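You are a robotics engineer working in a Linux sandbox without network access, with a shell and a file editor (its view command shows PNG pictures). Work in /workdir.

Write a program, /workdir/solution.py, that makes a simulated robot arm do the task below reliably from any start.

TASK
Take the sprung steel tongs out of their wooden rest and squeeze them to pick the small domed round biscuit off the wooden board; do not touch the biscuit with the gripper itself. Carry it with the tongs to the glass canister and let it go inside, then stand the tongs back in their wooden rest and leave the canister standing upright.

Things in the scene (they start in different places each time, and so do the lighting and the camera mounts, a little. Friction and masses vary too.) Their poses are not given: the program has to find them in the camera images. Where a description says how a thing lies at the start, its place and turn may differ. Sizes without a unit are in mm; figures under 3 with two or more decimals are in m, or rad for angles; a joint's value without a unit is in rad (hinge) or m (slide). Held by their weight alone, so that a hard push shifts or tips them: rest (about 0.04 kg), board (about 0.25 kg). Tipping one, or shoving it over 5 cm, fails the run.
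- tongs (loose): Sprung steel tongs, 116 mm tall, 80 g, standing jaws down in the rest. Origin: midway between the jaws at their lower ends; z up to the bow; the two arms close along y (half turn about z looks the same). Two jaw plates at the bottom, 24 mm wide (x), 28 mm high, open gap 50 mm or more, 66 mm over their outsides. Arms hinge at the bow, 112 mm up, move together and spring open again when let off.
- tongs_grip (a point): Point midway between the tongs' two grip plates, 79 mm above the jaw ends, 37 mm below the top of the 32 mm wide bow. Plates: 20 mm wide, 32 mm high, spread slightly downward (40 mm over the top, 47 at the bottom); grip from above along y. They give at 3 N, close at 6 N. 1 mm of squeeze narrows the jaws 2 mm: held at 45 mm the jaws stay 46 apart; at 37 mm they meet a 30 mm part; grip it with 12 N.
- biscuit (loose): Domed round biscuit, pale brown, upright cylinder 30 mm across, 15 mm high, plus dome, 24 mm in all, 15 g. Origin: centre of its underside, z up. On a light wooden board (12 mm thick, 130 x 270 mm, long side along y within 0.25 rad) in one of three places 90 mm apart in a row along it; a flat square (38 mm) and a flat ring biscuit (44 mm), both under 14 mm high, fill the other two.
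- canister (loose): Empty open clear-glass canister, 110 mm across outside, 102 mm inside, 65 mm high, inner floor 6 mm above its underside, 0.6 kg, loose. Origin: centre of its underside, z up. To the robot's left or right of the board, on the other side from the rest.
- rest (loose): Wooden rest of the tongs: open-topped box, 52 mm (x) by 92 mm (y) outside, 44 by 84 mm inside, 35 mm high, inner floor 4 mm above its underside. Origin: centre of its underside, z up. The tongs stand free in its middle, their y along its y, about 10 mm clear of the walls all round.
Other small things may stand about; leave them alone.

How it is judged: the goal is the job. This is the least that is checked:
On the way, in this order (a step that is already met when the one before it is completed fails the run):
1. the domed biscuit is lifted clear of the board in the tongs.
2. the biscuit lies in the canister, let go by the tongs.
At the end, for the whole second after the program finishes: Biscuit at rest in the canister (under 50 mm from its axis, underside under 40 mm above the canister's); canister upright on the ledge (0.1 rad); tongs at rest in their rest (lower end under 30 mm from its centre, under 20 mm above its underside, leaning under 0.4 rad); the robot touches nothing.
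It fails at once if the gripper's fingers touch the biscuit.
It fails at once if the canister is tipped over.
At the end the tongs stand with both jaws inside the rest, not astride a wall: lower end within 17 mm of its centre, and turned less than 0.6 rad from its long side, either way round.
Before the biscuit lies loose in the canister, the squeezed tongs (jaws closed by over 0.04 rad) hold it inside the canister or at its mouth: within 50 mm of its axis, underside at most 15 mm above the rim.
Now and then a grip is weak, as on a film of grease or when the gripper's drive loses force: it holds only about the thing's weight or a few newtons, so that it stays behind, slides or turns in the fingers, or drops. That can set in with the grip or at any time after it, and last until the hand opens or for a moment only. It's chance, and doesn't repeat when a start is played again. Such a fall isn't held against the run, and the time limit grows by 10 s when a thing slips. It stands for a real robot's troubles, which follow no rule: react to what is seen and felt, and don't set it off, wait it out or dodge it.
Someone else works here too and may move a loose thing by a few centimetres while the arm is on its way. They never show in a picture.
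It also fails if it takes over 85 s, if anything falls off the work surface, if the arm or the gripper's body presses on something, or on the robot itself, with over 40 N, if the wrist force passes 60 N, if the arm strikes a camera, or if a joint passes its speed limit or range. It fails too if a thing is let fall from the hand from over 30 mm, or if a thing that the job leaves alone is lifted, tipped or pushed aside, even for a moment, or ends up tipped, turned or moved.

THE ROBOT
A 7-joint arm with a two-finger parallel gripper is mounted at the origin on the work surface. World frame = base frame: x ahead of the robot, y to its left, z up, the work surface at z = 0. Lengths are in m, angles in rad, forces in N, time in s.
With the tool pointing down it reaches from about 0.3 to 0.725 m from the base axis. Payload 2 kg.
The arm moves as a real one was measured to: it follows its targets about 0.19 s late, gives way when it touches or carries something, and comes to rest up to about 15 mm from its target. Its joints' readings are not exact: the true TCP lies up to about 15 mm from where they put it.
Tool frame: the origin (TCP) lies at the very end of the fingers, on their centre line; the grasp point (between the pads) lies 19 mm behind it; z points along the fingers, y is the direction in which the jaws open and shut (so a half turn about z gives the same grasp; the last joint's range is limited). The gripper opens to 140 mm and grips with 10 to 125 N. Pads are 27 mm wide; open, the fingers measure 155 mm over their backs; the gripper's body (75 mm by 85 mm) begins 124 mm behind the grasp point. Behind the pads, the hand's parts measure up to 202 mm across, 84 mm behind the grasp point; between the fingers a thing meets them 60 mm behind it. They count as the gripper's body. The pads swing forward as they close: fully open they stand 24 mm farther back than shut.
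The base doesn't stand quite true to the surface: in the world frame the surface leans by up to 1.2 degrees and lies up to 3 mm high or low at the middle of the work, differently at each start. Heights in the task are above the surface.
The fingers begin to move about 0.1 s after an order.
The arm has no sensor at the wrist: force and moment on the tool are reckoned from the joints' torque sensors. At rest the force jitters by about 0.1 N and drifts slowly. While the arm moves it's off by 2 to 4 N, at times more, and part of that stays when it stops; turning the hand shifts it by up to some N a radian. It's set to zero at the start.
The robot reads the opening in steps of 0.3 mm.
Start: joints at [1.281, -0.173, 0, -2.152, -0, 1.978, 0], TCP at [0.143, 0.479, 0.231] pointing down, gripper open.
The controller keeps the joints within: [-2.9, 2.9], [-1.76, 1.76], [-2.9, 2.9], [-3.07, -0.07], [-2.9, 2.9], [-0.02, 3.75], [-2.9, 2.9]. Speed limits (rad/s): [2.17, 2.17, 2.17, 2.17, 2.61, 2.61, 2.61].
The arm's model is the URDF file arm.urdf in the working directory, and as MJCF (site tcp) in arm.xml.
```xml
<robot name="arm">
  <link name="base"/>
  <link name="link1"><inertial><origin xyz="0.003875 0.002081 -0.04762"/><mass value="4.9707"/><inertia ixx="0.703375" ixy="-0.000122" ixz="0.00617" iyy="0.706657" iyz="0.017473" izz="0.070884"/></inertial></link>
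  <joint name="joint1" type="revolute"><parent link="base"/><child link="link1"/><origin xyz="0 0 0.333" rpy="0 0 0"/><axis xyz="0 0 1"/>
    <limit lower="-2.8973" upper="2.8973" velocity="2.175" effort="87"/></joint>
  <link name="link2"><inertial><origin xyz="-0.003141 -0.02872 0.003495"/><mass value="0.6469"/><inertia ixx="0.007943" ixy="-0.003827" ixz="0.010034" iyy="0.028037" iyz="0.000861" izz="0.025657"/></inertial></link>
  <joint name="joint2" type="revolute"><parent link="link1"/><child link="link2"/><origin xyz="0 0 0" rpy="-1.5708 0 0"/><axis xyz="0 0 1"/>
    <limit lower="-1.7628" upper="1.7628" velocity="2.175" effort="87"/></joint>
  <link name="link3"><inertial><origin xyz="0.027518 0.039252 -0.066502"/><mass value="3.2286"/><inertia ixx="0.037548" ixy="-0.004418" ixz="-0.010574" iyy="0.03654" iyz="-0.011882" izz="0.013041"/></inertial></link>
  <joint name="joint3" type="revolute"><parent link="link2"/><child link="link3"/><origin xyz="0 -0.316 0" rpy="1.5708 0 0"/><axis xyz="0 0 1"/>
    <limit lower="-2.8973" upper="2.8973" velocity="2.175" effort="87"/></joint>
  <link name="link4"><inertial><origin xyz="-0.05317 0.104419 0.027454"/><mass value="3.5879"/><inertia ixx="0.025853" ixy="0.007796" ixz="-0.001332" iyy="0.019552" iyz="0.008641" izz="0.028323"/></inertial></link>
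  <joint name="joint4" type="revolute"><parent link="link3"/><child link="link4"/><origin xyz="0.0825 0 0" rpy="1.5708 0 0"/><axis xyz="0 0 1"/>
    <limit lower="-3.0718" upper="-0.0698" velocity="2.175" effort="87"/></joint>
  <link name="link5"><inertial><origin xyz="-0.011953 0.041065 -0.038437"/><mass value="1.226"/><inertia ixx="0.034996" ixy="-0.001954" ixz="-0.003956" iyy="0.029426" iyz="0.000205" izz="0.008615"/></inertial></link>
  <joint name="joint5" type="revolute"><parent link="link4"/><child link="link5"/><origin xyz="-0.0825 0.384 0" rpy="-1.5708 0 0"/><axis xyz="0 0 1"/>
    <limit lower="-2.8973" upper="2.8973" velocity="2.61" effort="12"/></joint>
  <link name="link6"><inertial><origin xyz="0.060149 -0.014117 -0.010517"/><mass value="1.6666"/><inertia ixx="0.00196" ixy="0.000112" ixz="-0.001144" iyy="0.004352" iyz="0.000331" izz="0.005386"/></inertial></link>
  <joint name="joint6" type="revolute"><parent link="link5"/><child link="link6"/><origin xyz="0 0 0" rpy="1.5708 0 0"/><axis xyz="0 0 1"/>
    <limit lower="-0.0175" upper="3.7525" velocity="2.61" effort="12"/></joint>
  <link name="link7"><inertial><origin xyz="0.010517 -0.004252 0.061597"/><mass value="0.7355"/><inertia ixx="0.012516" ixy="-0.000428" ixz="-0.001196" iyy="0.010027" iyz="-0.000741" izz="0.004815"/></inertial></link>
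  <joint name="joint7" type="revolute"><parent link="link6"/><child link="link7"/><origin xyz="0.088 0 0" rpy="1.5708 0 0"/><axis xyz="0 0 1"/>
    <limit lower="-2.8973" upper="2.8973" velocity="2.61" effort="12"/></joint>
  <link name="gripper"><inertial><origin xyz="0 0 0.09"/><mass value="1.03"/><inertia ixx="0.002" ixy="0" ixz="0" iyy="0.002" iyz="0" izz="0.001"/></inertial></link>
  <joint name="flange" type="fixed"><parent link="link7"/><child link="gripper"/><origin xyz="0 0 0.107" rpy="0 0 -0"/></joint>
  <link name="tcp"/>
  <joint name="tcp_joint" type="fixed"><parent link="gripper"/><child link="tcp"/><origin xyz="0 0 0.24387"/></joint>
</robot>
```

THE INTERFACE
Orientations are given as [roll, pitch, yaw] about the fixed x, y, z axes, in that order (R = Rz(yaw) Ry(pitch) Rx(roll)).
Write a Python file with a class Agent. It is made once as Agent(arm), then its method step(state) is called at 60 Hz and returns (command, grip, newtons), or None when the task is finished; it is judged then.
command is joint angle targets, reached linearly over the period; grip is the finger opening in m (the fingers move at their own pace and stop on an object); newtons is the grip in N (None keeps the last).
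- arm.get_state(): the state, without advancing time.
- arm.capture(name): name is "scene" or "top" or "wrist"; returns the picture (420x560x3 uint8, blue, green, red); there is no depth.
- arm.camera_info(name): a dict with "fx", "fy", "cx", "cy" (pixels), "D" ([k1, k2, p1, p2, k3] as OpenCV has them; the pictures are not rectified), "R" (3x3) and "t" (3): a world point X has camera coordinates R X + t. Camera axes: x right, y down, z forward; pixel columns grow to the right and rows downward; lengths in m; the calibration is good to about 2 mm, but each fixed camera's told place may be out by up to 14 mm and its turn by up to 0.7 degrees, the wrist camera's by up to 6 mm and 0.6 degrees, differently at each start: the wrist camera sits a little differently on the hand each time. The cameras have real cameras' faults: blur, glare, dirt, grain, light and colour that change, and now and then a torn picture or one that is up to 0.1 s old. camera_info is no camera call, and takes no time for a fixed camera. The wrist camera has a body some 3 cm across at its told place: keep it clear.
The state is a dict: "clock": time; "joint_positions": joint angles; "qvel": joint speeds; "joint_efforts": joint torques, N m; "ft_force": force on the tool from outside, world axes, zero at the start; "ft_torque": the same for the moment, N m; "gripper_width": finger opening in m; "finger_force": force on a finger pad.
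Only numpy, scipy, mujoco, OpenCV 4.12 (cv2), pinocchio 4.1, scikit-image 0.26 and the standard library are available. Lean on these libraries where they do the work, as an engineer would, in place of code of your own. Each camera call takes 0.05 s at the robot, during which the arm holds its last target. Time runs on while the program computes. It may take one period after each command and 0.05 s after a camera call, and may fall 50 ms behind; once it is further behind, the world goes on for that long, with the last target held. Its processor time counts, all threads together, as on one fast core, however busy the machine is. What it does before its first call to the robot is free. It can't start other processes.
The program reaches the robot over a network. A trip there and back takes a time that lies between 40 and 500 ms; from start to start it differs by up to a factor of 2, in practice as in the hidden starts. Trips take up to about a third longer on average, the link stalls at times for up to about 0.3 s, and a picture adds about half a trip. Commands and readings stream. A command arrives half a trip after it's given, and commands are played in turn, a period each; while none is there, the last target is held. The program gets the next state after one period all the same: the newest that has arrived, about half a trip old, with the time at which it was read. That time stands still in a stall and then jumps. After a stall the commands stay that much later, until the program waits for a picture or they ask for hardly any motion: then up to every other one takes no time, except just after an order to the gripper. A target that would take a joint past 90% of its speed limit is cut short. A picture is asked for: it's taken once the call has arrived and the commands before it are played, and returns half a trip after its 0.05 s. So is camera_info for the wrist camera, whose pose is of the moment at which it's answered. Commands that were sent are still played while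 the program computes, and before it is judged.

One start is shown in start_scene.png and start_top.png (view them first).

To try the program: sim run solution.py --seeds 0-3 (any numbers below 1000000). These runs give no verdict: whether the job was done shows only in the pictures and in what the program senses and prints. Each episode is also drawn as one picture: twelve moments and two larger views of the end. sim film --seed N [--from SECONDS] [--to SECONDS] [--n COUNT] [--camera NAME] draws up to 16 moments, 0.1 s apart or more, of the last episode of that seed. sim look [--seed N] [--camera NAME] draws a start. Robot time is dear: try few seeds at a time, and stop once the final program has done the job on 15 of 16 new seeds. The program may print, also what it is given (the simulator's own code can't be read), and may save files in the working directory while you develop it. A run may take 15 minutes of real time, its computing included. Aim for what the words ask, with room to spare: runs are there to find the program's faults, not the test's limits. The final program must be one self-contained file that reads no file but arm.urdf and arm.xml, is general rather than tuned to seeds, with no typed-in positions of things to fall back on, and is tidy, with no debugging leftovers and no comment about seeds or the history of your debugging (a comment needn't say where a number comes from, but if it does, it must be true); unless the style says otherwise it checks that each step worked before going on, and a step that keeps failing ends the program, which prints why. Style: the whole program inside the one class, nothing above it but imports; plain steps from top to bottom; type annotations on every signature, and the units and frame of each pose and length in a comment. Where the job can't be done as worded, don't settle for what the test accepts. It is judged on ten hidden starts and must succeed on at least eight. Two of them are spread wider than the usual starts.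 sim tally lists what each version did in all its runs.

View /workdir/start_scene.png

View /workdir/start_top.png

```bash
cd /workdir; ls -la; cat arm.xml; sim --help; sim run --help; sim film --help; sim look --help; nproc; python -V
```

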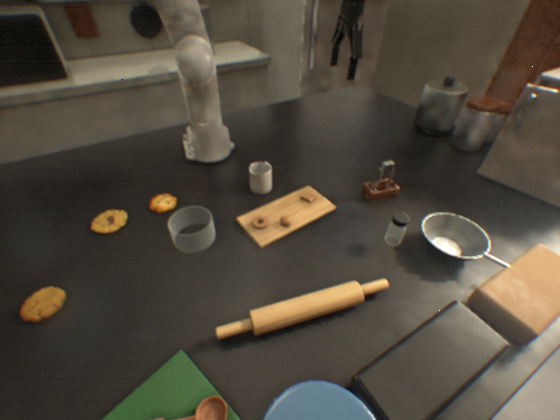

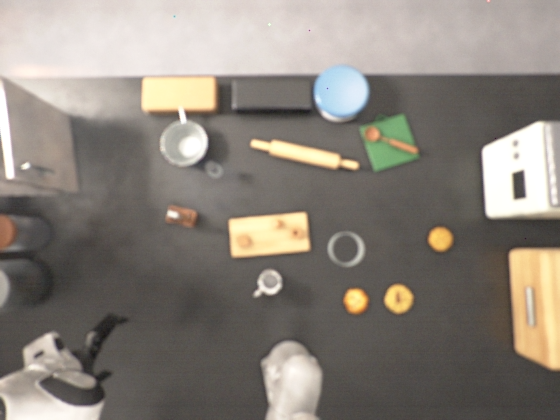

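```text
total 628
drwxr-xr-x  3 agent agent   4096 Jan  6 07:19 .
drwxr-xr-x 23 root  root    4096 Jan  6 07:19 ..
-rw-r--r--  1 agent agent   3564 Jan  1  1970 arm.urdf
-rw-r--r--  1 agent agent   2535 Jan  1  1970 arm.xml
drwxr-xr-x  2 agent agent   4096 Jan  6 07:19 pics
-rw-r--r--  1 agent agent 335529 Jan  1  1970 start_scene.png
-rw-r--r--  1 agent agent 285408 Jan  1  1970 start_top.png
<mujoco model="arm">
  <compiler angle="radian" eulerseq="XYZ"/>
  <worldbody>
    <body name="link1" pos="0 0 0.333" euler="0 0 0">
      <joint name="joint1" axis="0 0 1" range="-2.8973 2.8973" armature="0.186"/>
      <inertial pos="0.003875 0.002081 -0.04762" mass="4.9707" fullinertia="0.703375 0.706657 0.070884 -0.000122 0.00617 0.017473"/>
      <body name="link2" pos="0 0 0" euler="-1.5708 0 0">
        <joint name="joint2" axis="0 0 1" range="-1.7628 1.7628" armature="0.12"/>
        <inertial pos="-0.003141 -0.02872 0.003495" mass="0.6469" fullinertia="0.007943 0.028037 0.025657 -0.003827 0.010034 0.000861"/>
        <body name="link3" pos="0 -0.316 0" euler="1.5708 0 0">
          <joint name="joint3" axis="0 0 1" range="-2.8973 2.8973" armature="0.113"/>
          <inertial pos="0.027518 0.039252 -0.066502" mass="3.2286" fullinertia="0.037548 0.03654 0.013041 -0.004418 -0.010574 -0.011882"/>
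          <body name="link4" pos="0.0825 0 0" euler="1.5708 0 0">
            <joint name="joint4" axis="0 0 1" range="-3.0718 -0.0698" armature="0.0824"/>
            <inertial pos="-0.05317 0.104419 0.027454" mass="3.5879" fullinertia="0.025853 0.019552 0.028323 0.007796 -0.001332 0.008641"/>
            <body name="link5" pos="-0.0825 0.384 0" euler="-1.5708 0 0">
              <joint name="joint5" axis="0 0 1" range="-2.8973 2.8973" armature="0.0737"/>
              <inertial pos="-0.011953 0.041065 -0.038437" mass="1.226" fullinertia="0.034996 0.029426 0.008615 -0.001954 -0.003956 0.000205"/>
              <body name="link6" pos="0 0 0" euler="1.5708 0 0">
                <joint name="joint6" axis="0 0 1" range="-0.0175 3.7525" armature="0.0347"/>
                <inertial pos="0.060149 -0.014117 -0.010517" mass="1.6666" fullinertia="0.00196 0.004352 0.005386 0.000112 -0.001144 0.000331"/>
                <body name="link7" pos="0.088 0 0" euler="1.5708 0 0">
                  <joint name="joint7" axis="0 0 1" range="-2.8973 2.8973" armature="0.0344"/>
                  <inertial pos="0.010517 -0.004252 0.061597" mass="0.7355" fullinertia="0.012516 0.010027 0.004815 -0.000428 -0.001196 -0.000741"/>
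                  <body name="gripper" pos="0 0 0.107" euler="0 0 -0">
                    <inertial pos="0 0 0.090" mass="1.03" diaginertia="0.002 0.002 0.001"/>
                    <site name="tcp" pos="0 0 0.24387"/>
                  </body>
                </body>
              </body>
            </body>
          </body>
        </body>
      </body>
    </body>
  </worldbody>
</mujoco>usage: sim [-h] {run,look,film,tally} ...

positional arguments:
  {run,look,film,tally}

options:
  -h, --help            show this help message and exit
usage: sim run [-h] [--seeds SEEDS] [--film] program

positional arguments:
  program

options:
  -h, --help     show this help message and exit
  --seeds SEEDS
  --film
usage: sim film [-h] [--seed SEED] [--from START] [--to STOP] [--n N]
                [--camera CAMERA]

options:
  -h, --help       show this help message and exit
  --seed SEED
  --from START
  --to STOP
  --n N
  --camera CAMERA
usage: sim look [-h] [--seed SEED] [--camera CAMERA]

options:
  -h, --help       show this help message and exit
  --seed SEED
  --camera CAMERA
4
Python 3.13.15
```

```bash
cd /workdir; for s in 1 2 3; do sim look --seed $s; done; sim look --seed 1 --camera wrist; ls pics; sim tally
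```

```text
picture: /workdir/pics/look_1.png
picture: /workdir/pics/look_2.png
picture: /workdir/pics/look_3.png
picture: /workdir/pics/look_4.png
look_1.png
look_2.png
look_3.png
look_4.png
no runs yet
```

```bash
cd /workdir; for s in 1 2 3 4 5 6; do sim look --seed $s --camera top; done; python -c "
import cv2,glob
for f in sorted(glob.glob('pics/*')): print(f,cv2.imread(f).shape)"
```

View /workdir/pics/look_1.png

View /workdir/pics/look_4.png

```text
picture: /workdir/pics/look_5.png
picture: /workdir/pics/look_6.png
picture: /workdir/pics/look_7.png
picture: /workdir/pics/look_8.png
picture: /workdir/pics/look_9.png
picture: /workdir/pics/look_10.png
pics/look_1.png (420, 560, 3)
pics/look_10.png (420, 560, 3)
pics/look_2.png (420, 560, 3)
pics/look_3.png (420, 560, 3)
pics/look_4.png (420, 560, 3)
pics/look_5.png (420, 560, 3)
pics/look_6.png (420, 560, 3)
pics/look_7.png (420, 560, 3)
pics/look_8.png (420, 560, 3)
pics/look_9.png (420, 560, 3)
```

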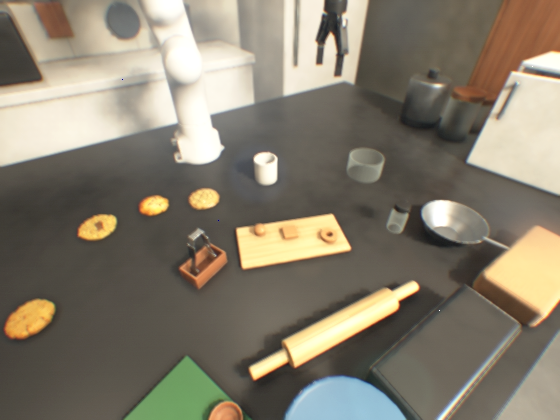

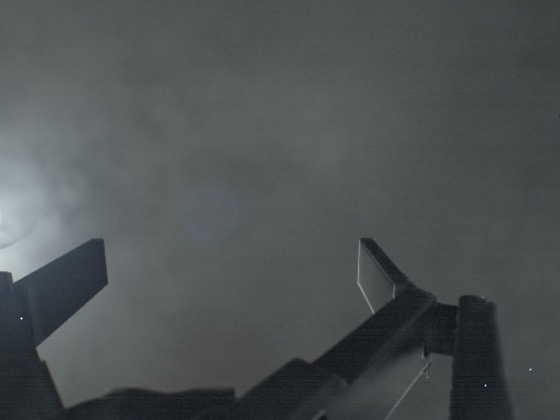

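```bash
cd /workdir; mkdir -p dev; python -c "
import cv2,numpy as np
ims=[cv2.resize(cv2.imread(f'pics/look_{i}.png')[120:350,120:450],None,fx=2,fy=2,interpolation=cv2.INTER_CUBIC) for i in range(5,11)]
cv2.imwrite('dev/m.png',np.vstack([np.hstack(ims[i:i+2]) for i in (0,2,4)]))"
```

View /workdir/dev/m.png

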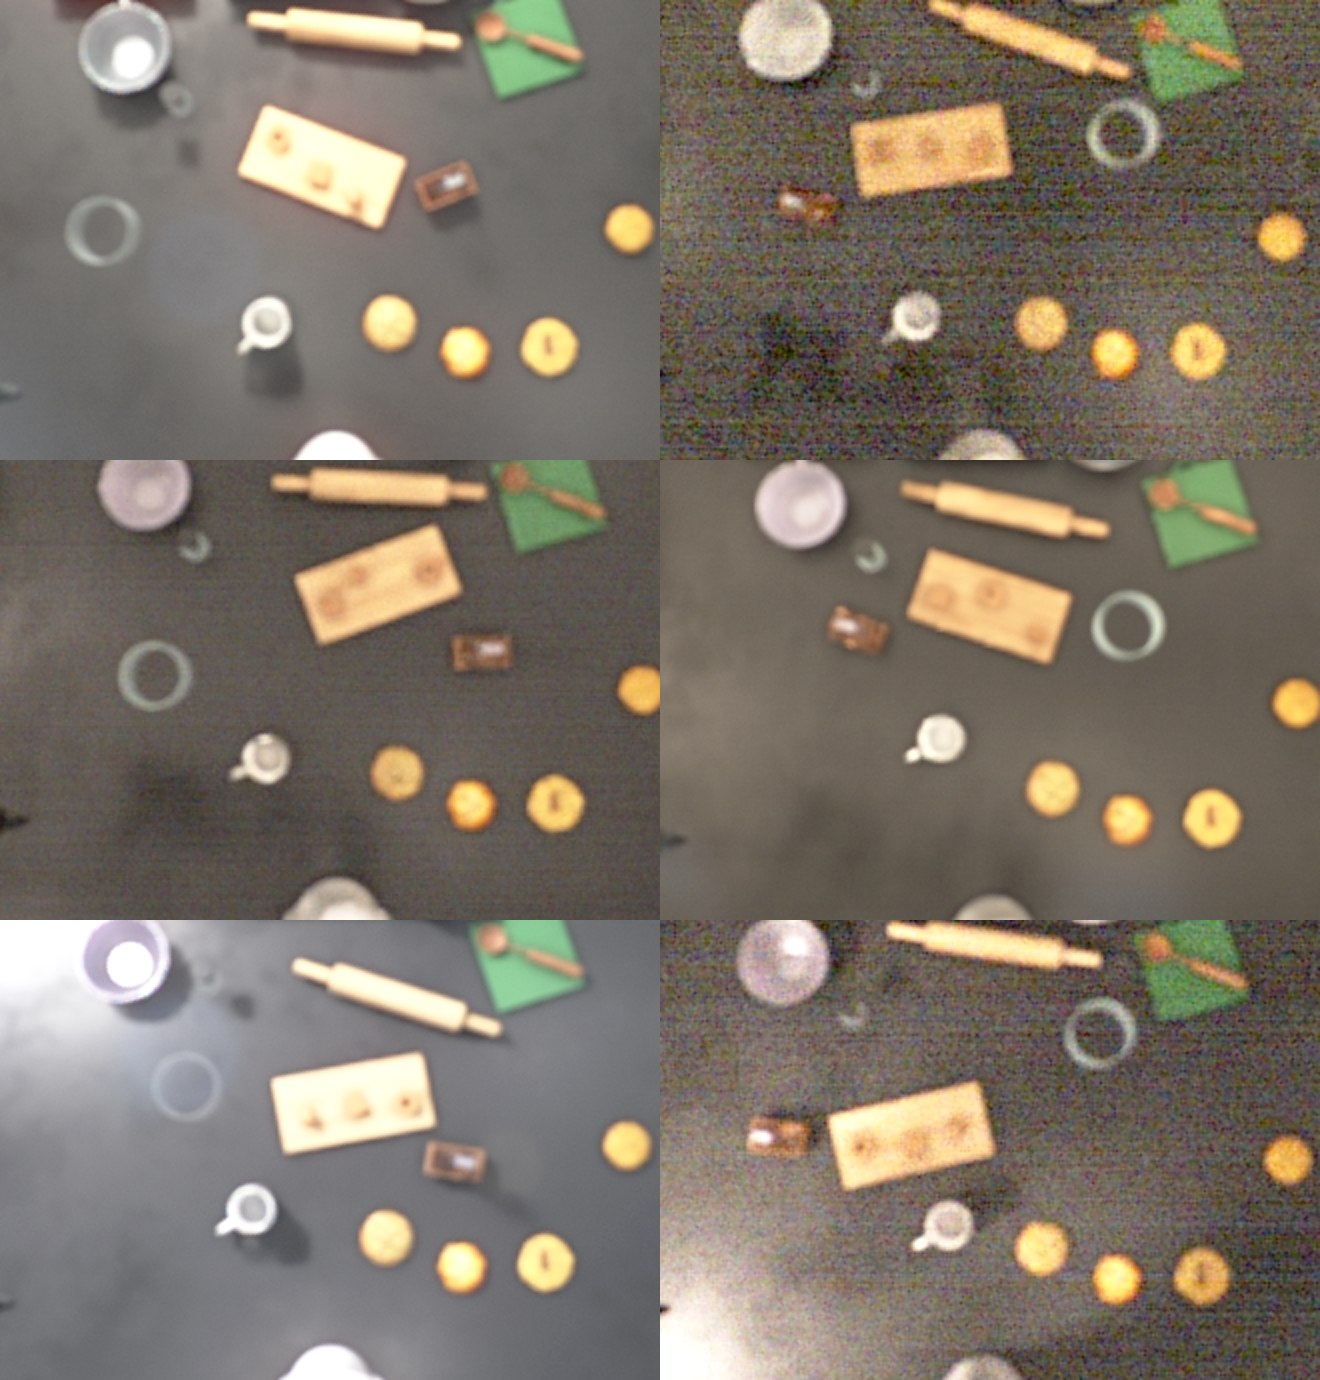

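```bash
cd /workdir; cat > dev/p0.py <<'E'
import numpy as np, cv2, pickle, time, mujoco
class Agent:
    def __init__(s, arm):
        s.arm=arm; s.g=s.run()
    def step(s, st):
        s.st=st
        return next(s.g,None)
    def run(s):
        np.set_printoptions(precision=4,suppress=True,linewidth=150)
        a=s.arm; print(s.st)
        q=np.array(s.st['joint_positions'])
        m=mujoco.MjModel.from_xml_path('arm.xml'); d=mujoco.MjData(m); d.qpos[:]=q; mujoco.mj_kinematics(m,d)
        Rt=d.site_xmat[0].reshape(3,3); pt=d.site_xpos[0]; print(Rt,pt)
        out={}
        for n in ('top','scene','wrist'):
            c=a.camera_info(n); print(n,c, 'pos',-np.array(c['R']).T@c['t'], a.get_state()['clock'])
            out[n]=(c,a.capture(n)); print(a.get_state()['clock'])
        R=np.array(c['R']); print('cam in tool',Rt.T@R.T, Rt.T@(-R.T@c['t']-pt))
        for i in range(10):
            yield q,0.14,20
            print(s.st['clock'])
        pickle.dump(out,open(f'dev/p0_{int(time.time()*10)%100000}.pkl','wb'))
E
sim run dev/p0.py --seeds 1-2; ls dev pics
```

```text
seed 1: ran (2.58 s)
  peaks (forces smoothed over 0.04 s; joint_speed as a share of its limit): {'wrist_N': 0.03, 'joint_speed': 0.0}
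  printed:
    {'clock': 0.0, 'joint_positions': array([ 1.281 , -0.1738, -0.    , -2.1524,  0.    ,  1.9783, -0.    ]), 'qvel': array([-0.0027,  0.0002,  0.0033,  0.0032,  0.0017,  0.0023,  0.0015]), 'joint_efforts': array([ -0.44  , -25.346 ,  -0.6456,  23.9741,   0.6688,   2.5728,   0.0677]), 'ft_force': array([0., 0., 0.]), 'ft_torque': array([ 0.0023, -0.0053,  0.0016]), 'finger_force': 0.0, 'gripper_width': 0.140008}
    [[ 0.2858  0.9583 -0.0001]
     [ 0.9583 -0.2858 -0.0003]
     [-0.0003 -0.     -1.    ]] [0.1428 0.4789 0.231 ]
    top {'fx': 342.69374999999997, 'fy': 342.26500000000004, 'cx': 286.12375, 'cy': 211.53875000000002, 'D': array([-0.0529,  0.0621,  0.0002,  0.0004, -0.021 ]), 'R': array([[-0.02  , -0.9998, -0.0064],
           [-0.9967,  0.0204, -0.0781],
           [ 0.0782,  0.0048, -0.9969]]), 't': array([0.0236, 0.5003, 1.1975])} pos [0.4054 0.0075 1.2331] 0.0
    0.2
    scene {'fx': 288.3222222222222, 'fy': 288.3222222222222, 'cx': 279.5, 'cy': 209.5, 'D': array([-0.0091,  0.0116,  0.    ,  0.    ,  0.    ]), 'R': array([[ 0.5729,  0.8196,  0.0006],
           [ 0.53  , -0.3699, -0.763 ],
           [-0.6252,  0.4374, -0.6463]]), 't': array([-0.2936, -0.2111,  1.0748])} pos [ 0.952  -0.3076  0.5338] 0.2
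    0.5167
    wrist {'fx': 378.1516666666667, 'fy': 380.0183333333334, 'cx': 279.5, 'cy': 209.5, 'D': array([-0.048,  0.06 ,  0.   ,  0.   ,  0.   ]), 'R': array([[-0.9584,  0.2855, -0.0008],
           [ 0.2794,  0.9385,  0.2029],
           [ 0.0587,  0.1943, -0.9792]]), 't': array([-0.0225, -0.5138,  0.3589])} pos [0.1009 0.4189 0.4557] 0.675
    0.9583
    cam in tool [[-0.0003  0.9791  0.2032]
     [-1.     -0.0004  0.0007]
     [ 0.0008 -0.2032  0.9791]] [-0.0695 -0.023  -0.2247]
    0.975
    1.0
    1.0167
    1.0333
    1.0333
    1.05
    1.0667
    1.0833
    1.1083
    1.125
seed 2: ran (2.87 s)
  peaks (forces smoothed over 0.04 s; joint_speed as a share of its limit): {'wrist_N': 0.04, 'joint_speed': 0.0}
  printed:
    {'clock': 0.0, 'joint_positions': array([ 1.281 , -0.1738,  0.    , -2.1524, -0.    ,  1.9783,  0.    ]), 'qvel': array([ 0.0019,  0.001 ,  0.0019, -0.0019,  0.0013,  0.0003,  0.0003]), 'joint_efforts': array([ -0.0351, -25.9517,  -0.2149,  23.8334,   0.6615,   2.515 ,   0.0363]), 'ft_force': array([0., 0., 0.]), 'ft_torque': array([ 0.0006,  0.003 , -0.0016]), 'finger_force': 0.0, 'gripper_width': 0.140008}
    [[ 0.2858  0.9583 -0.0001]
     [ 0.9583 -0.2858 -0.0003]
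     [-0.0003 -0.     -1.    ]] [0.1428 0.4789 0.2311]
    top {'fx': 342.69374999999997, 'fy': 342.26500000000004, 'cx': 286.12375, 'cy': 211.53875000000002, 'D': array([-0.0529,  0.0621,  0.0002,  0.0004, -0.021 ]), 'R': array([[ 0.0132, -0.9999,  0.0102],
           [-0.9952, -0.0141, -0.0968],
           [ 0.097 , -0.0089, -0.9952]]), 't': array([-0.0159,  0.5178,  1.2004])} pos [0.3991 0.002  1.245 ] 0.0
    0.275
    scene {'fx': 288.3222222222222, 'fy': 288.3222222222222, 'cx': 279.5, 'cy': 209.5, 'D': array([-0.0091,  0.0116,  0.    ,  0.    ,  0.    ]), 'R': array([[ 0.5235,  0.852 ,  0.002 ],
           [ 0.5859, -0.3583, -0.7269],
           [-0.6186,  0.3817, -0.6867]]), 't': array([-0.2571, -0.2509,  1.0832])} pos [ 0.9517 -0.2843  0.562 ] 0.275
    0.6167
    wrist {'fx': 378.1516666666667, 'fy': 380.0183333333334, 'cx': 279.5, 'cy': 209.5, 'D': array([-0.048,  0.06 ,  0.   ,  0.   ,  0.   ]), 'R': array([[-0.9584,  0.2855, -0.0008],
           [ 0.2794,  0.9385,  0.2029],
           [ 0.0587,  0.1943, -0.9792]]), 't': array([-0.0225, -0.5138,  0.3589])} pos [0.1009 0.4189 0.4557] 0.825
    1.2
    cam in tool [[-0.0003  0.9791  0.2032]
     [-1.     -0.0004  0.0007]
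     [ 0.0008 -0.2032  0.9791]] [-0.0695 -0.023  -0.2246]
    1.2167
    1.2333
    1.25
    1.2667
    1.2833
    1.3
    1.3083
    1.3167
    1.3333
    1.35
seed 1 drawn, picture: /workdir/pics/film_2_1.png
seed 2 drawn, picture: /workdir/pics/film_2_2.png
2 run
dev:
m.png
p0.py
p0_674.pkl
p0_676.pkl

pics:
film_2_1.png
film_2_2.png
look_1.png
look_10.png
look_2.png
look_3.png
look_4.png
look_5.png
look_6.png
look_7.png
look_8.png
look_9.png
```

```bash
cd /workdir; mkdir -p dev/top; for s in $(seq 1 30); do f=$(sim look --seed $s --camera top | awk '{print $2}'); mv $f dev/top/$s.png; done; sim tally
cat > dev/rect.py <<'E'
import cv2,numpy as np,pickle,glob
c=pickle.load(open(sorted(glob.glob('dev/p0_*.pkl'))[0],'rb'))['top'][0]
def rect(im,z=0.015,res=0.004):
    xs=np.arange(0.25,0.8,res); ys=np.arange(-0.5,0.5,res)
    X,Y=np.meshgrid(xs[::-1],ys[::-1],indexing='ij')
    P=np.stack([X,Y,X*0+z],-1).reshape(-1,3)
    K=np.array([[c['fx'],0,c['cx']],[0,c['fy'],c['cy']],[0,0,1]])
    uv=cv2.projectPoints(P,cv2.Rodrigues(c['R'])[0],c['t'],K,c['D'])[0].reshape(*X.shape,2).astype('f4')
    return cv2.remap(im,uv,None,cv2.INTER_LINEAR)
if __name__=='__main__':
    ims=[rect(cv2.imread(f'dev/top/{i}.png'),res=0.003) for i in range(1,31)]
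    cv2.imwrite('dev/m.png',np.vstack([np.hstack(ims[i:i+5]) for i in range(0,30,5)]))
E
python dev/rect.py
```

View /workdir/dev/m.png

```text
version 1, dev/p0.py: 2 runs, on seeds 1-2; peak wrist force 0 N, highest fall 0 mm, largest shift of a thing to be left alone 0 mm
The program as it stands hasn't run.
```

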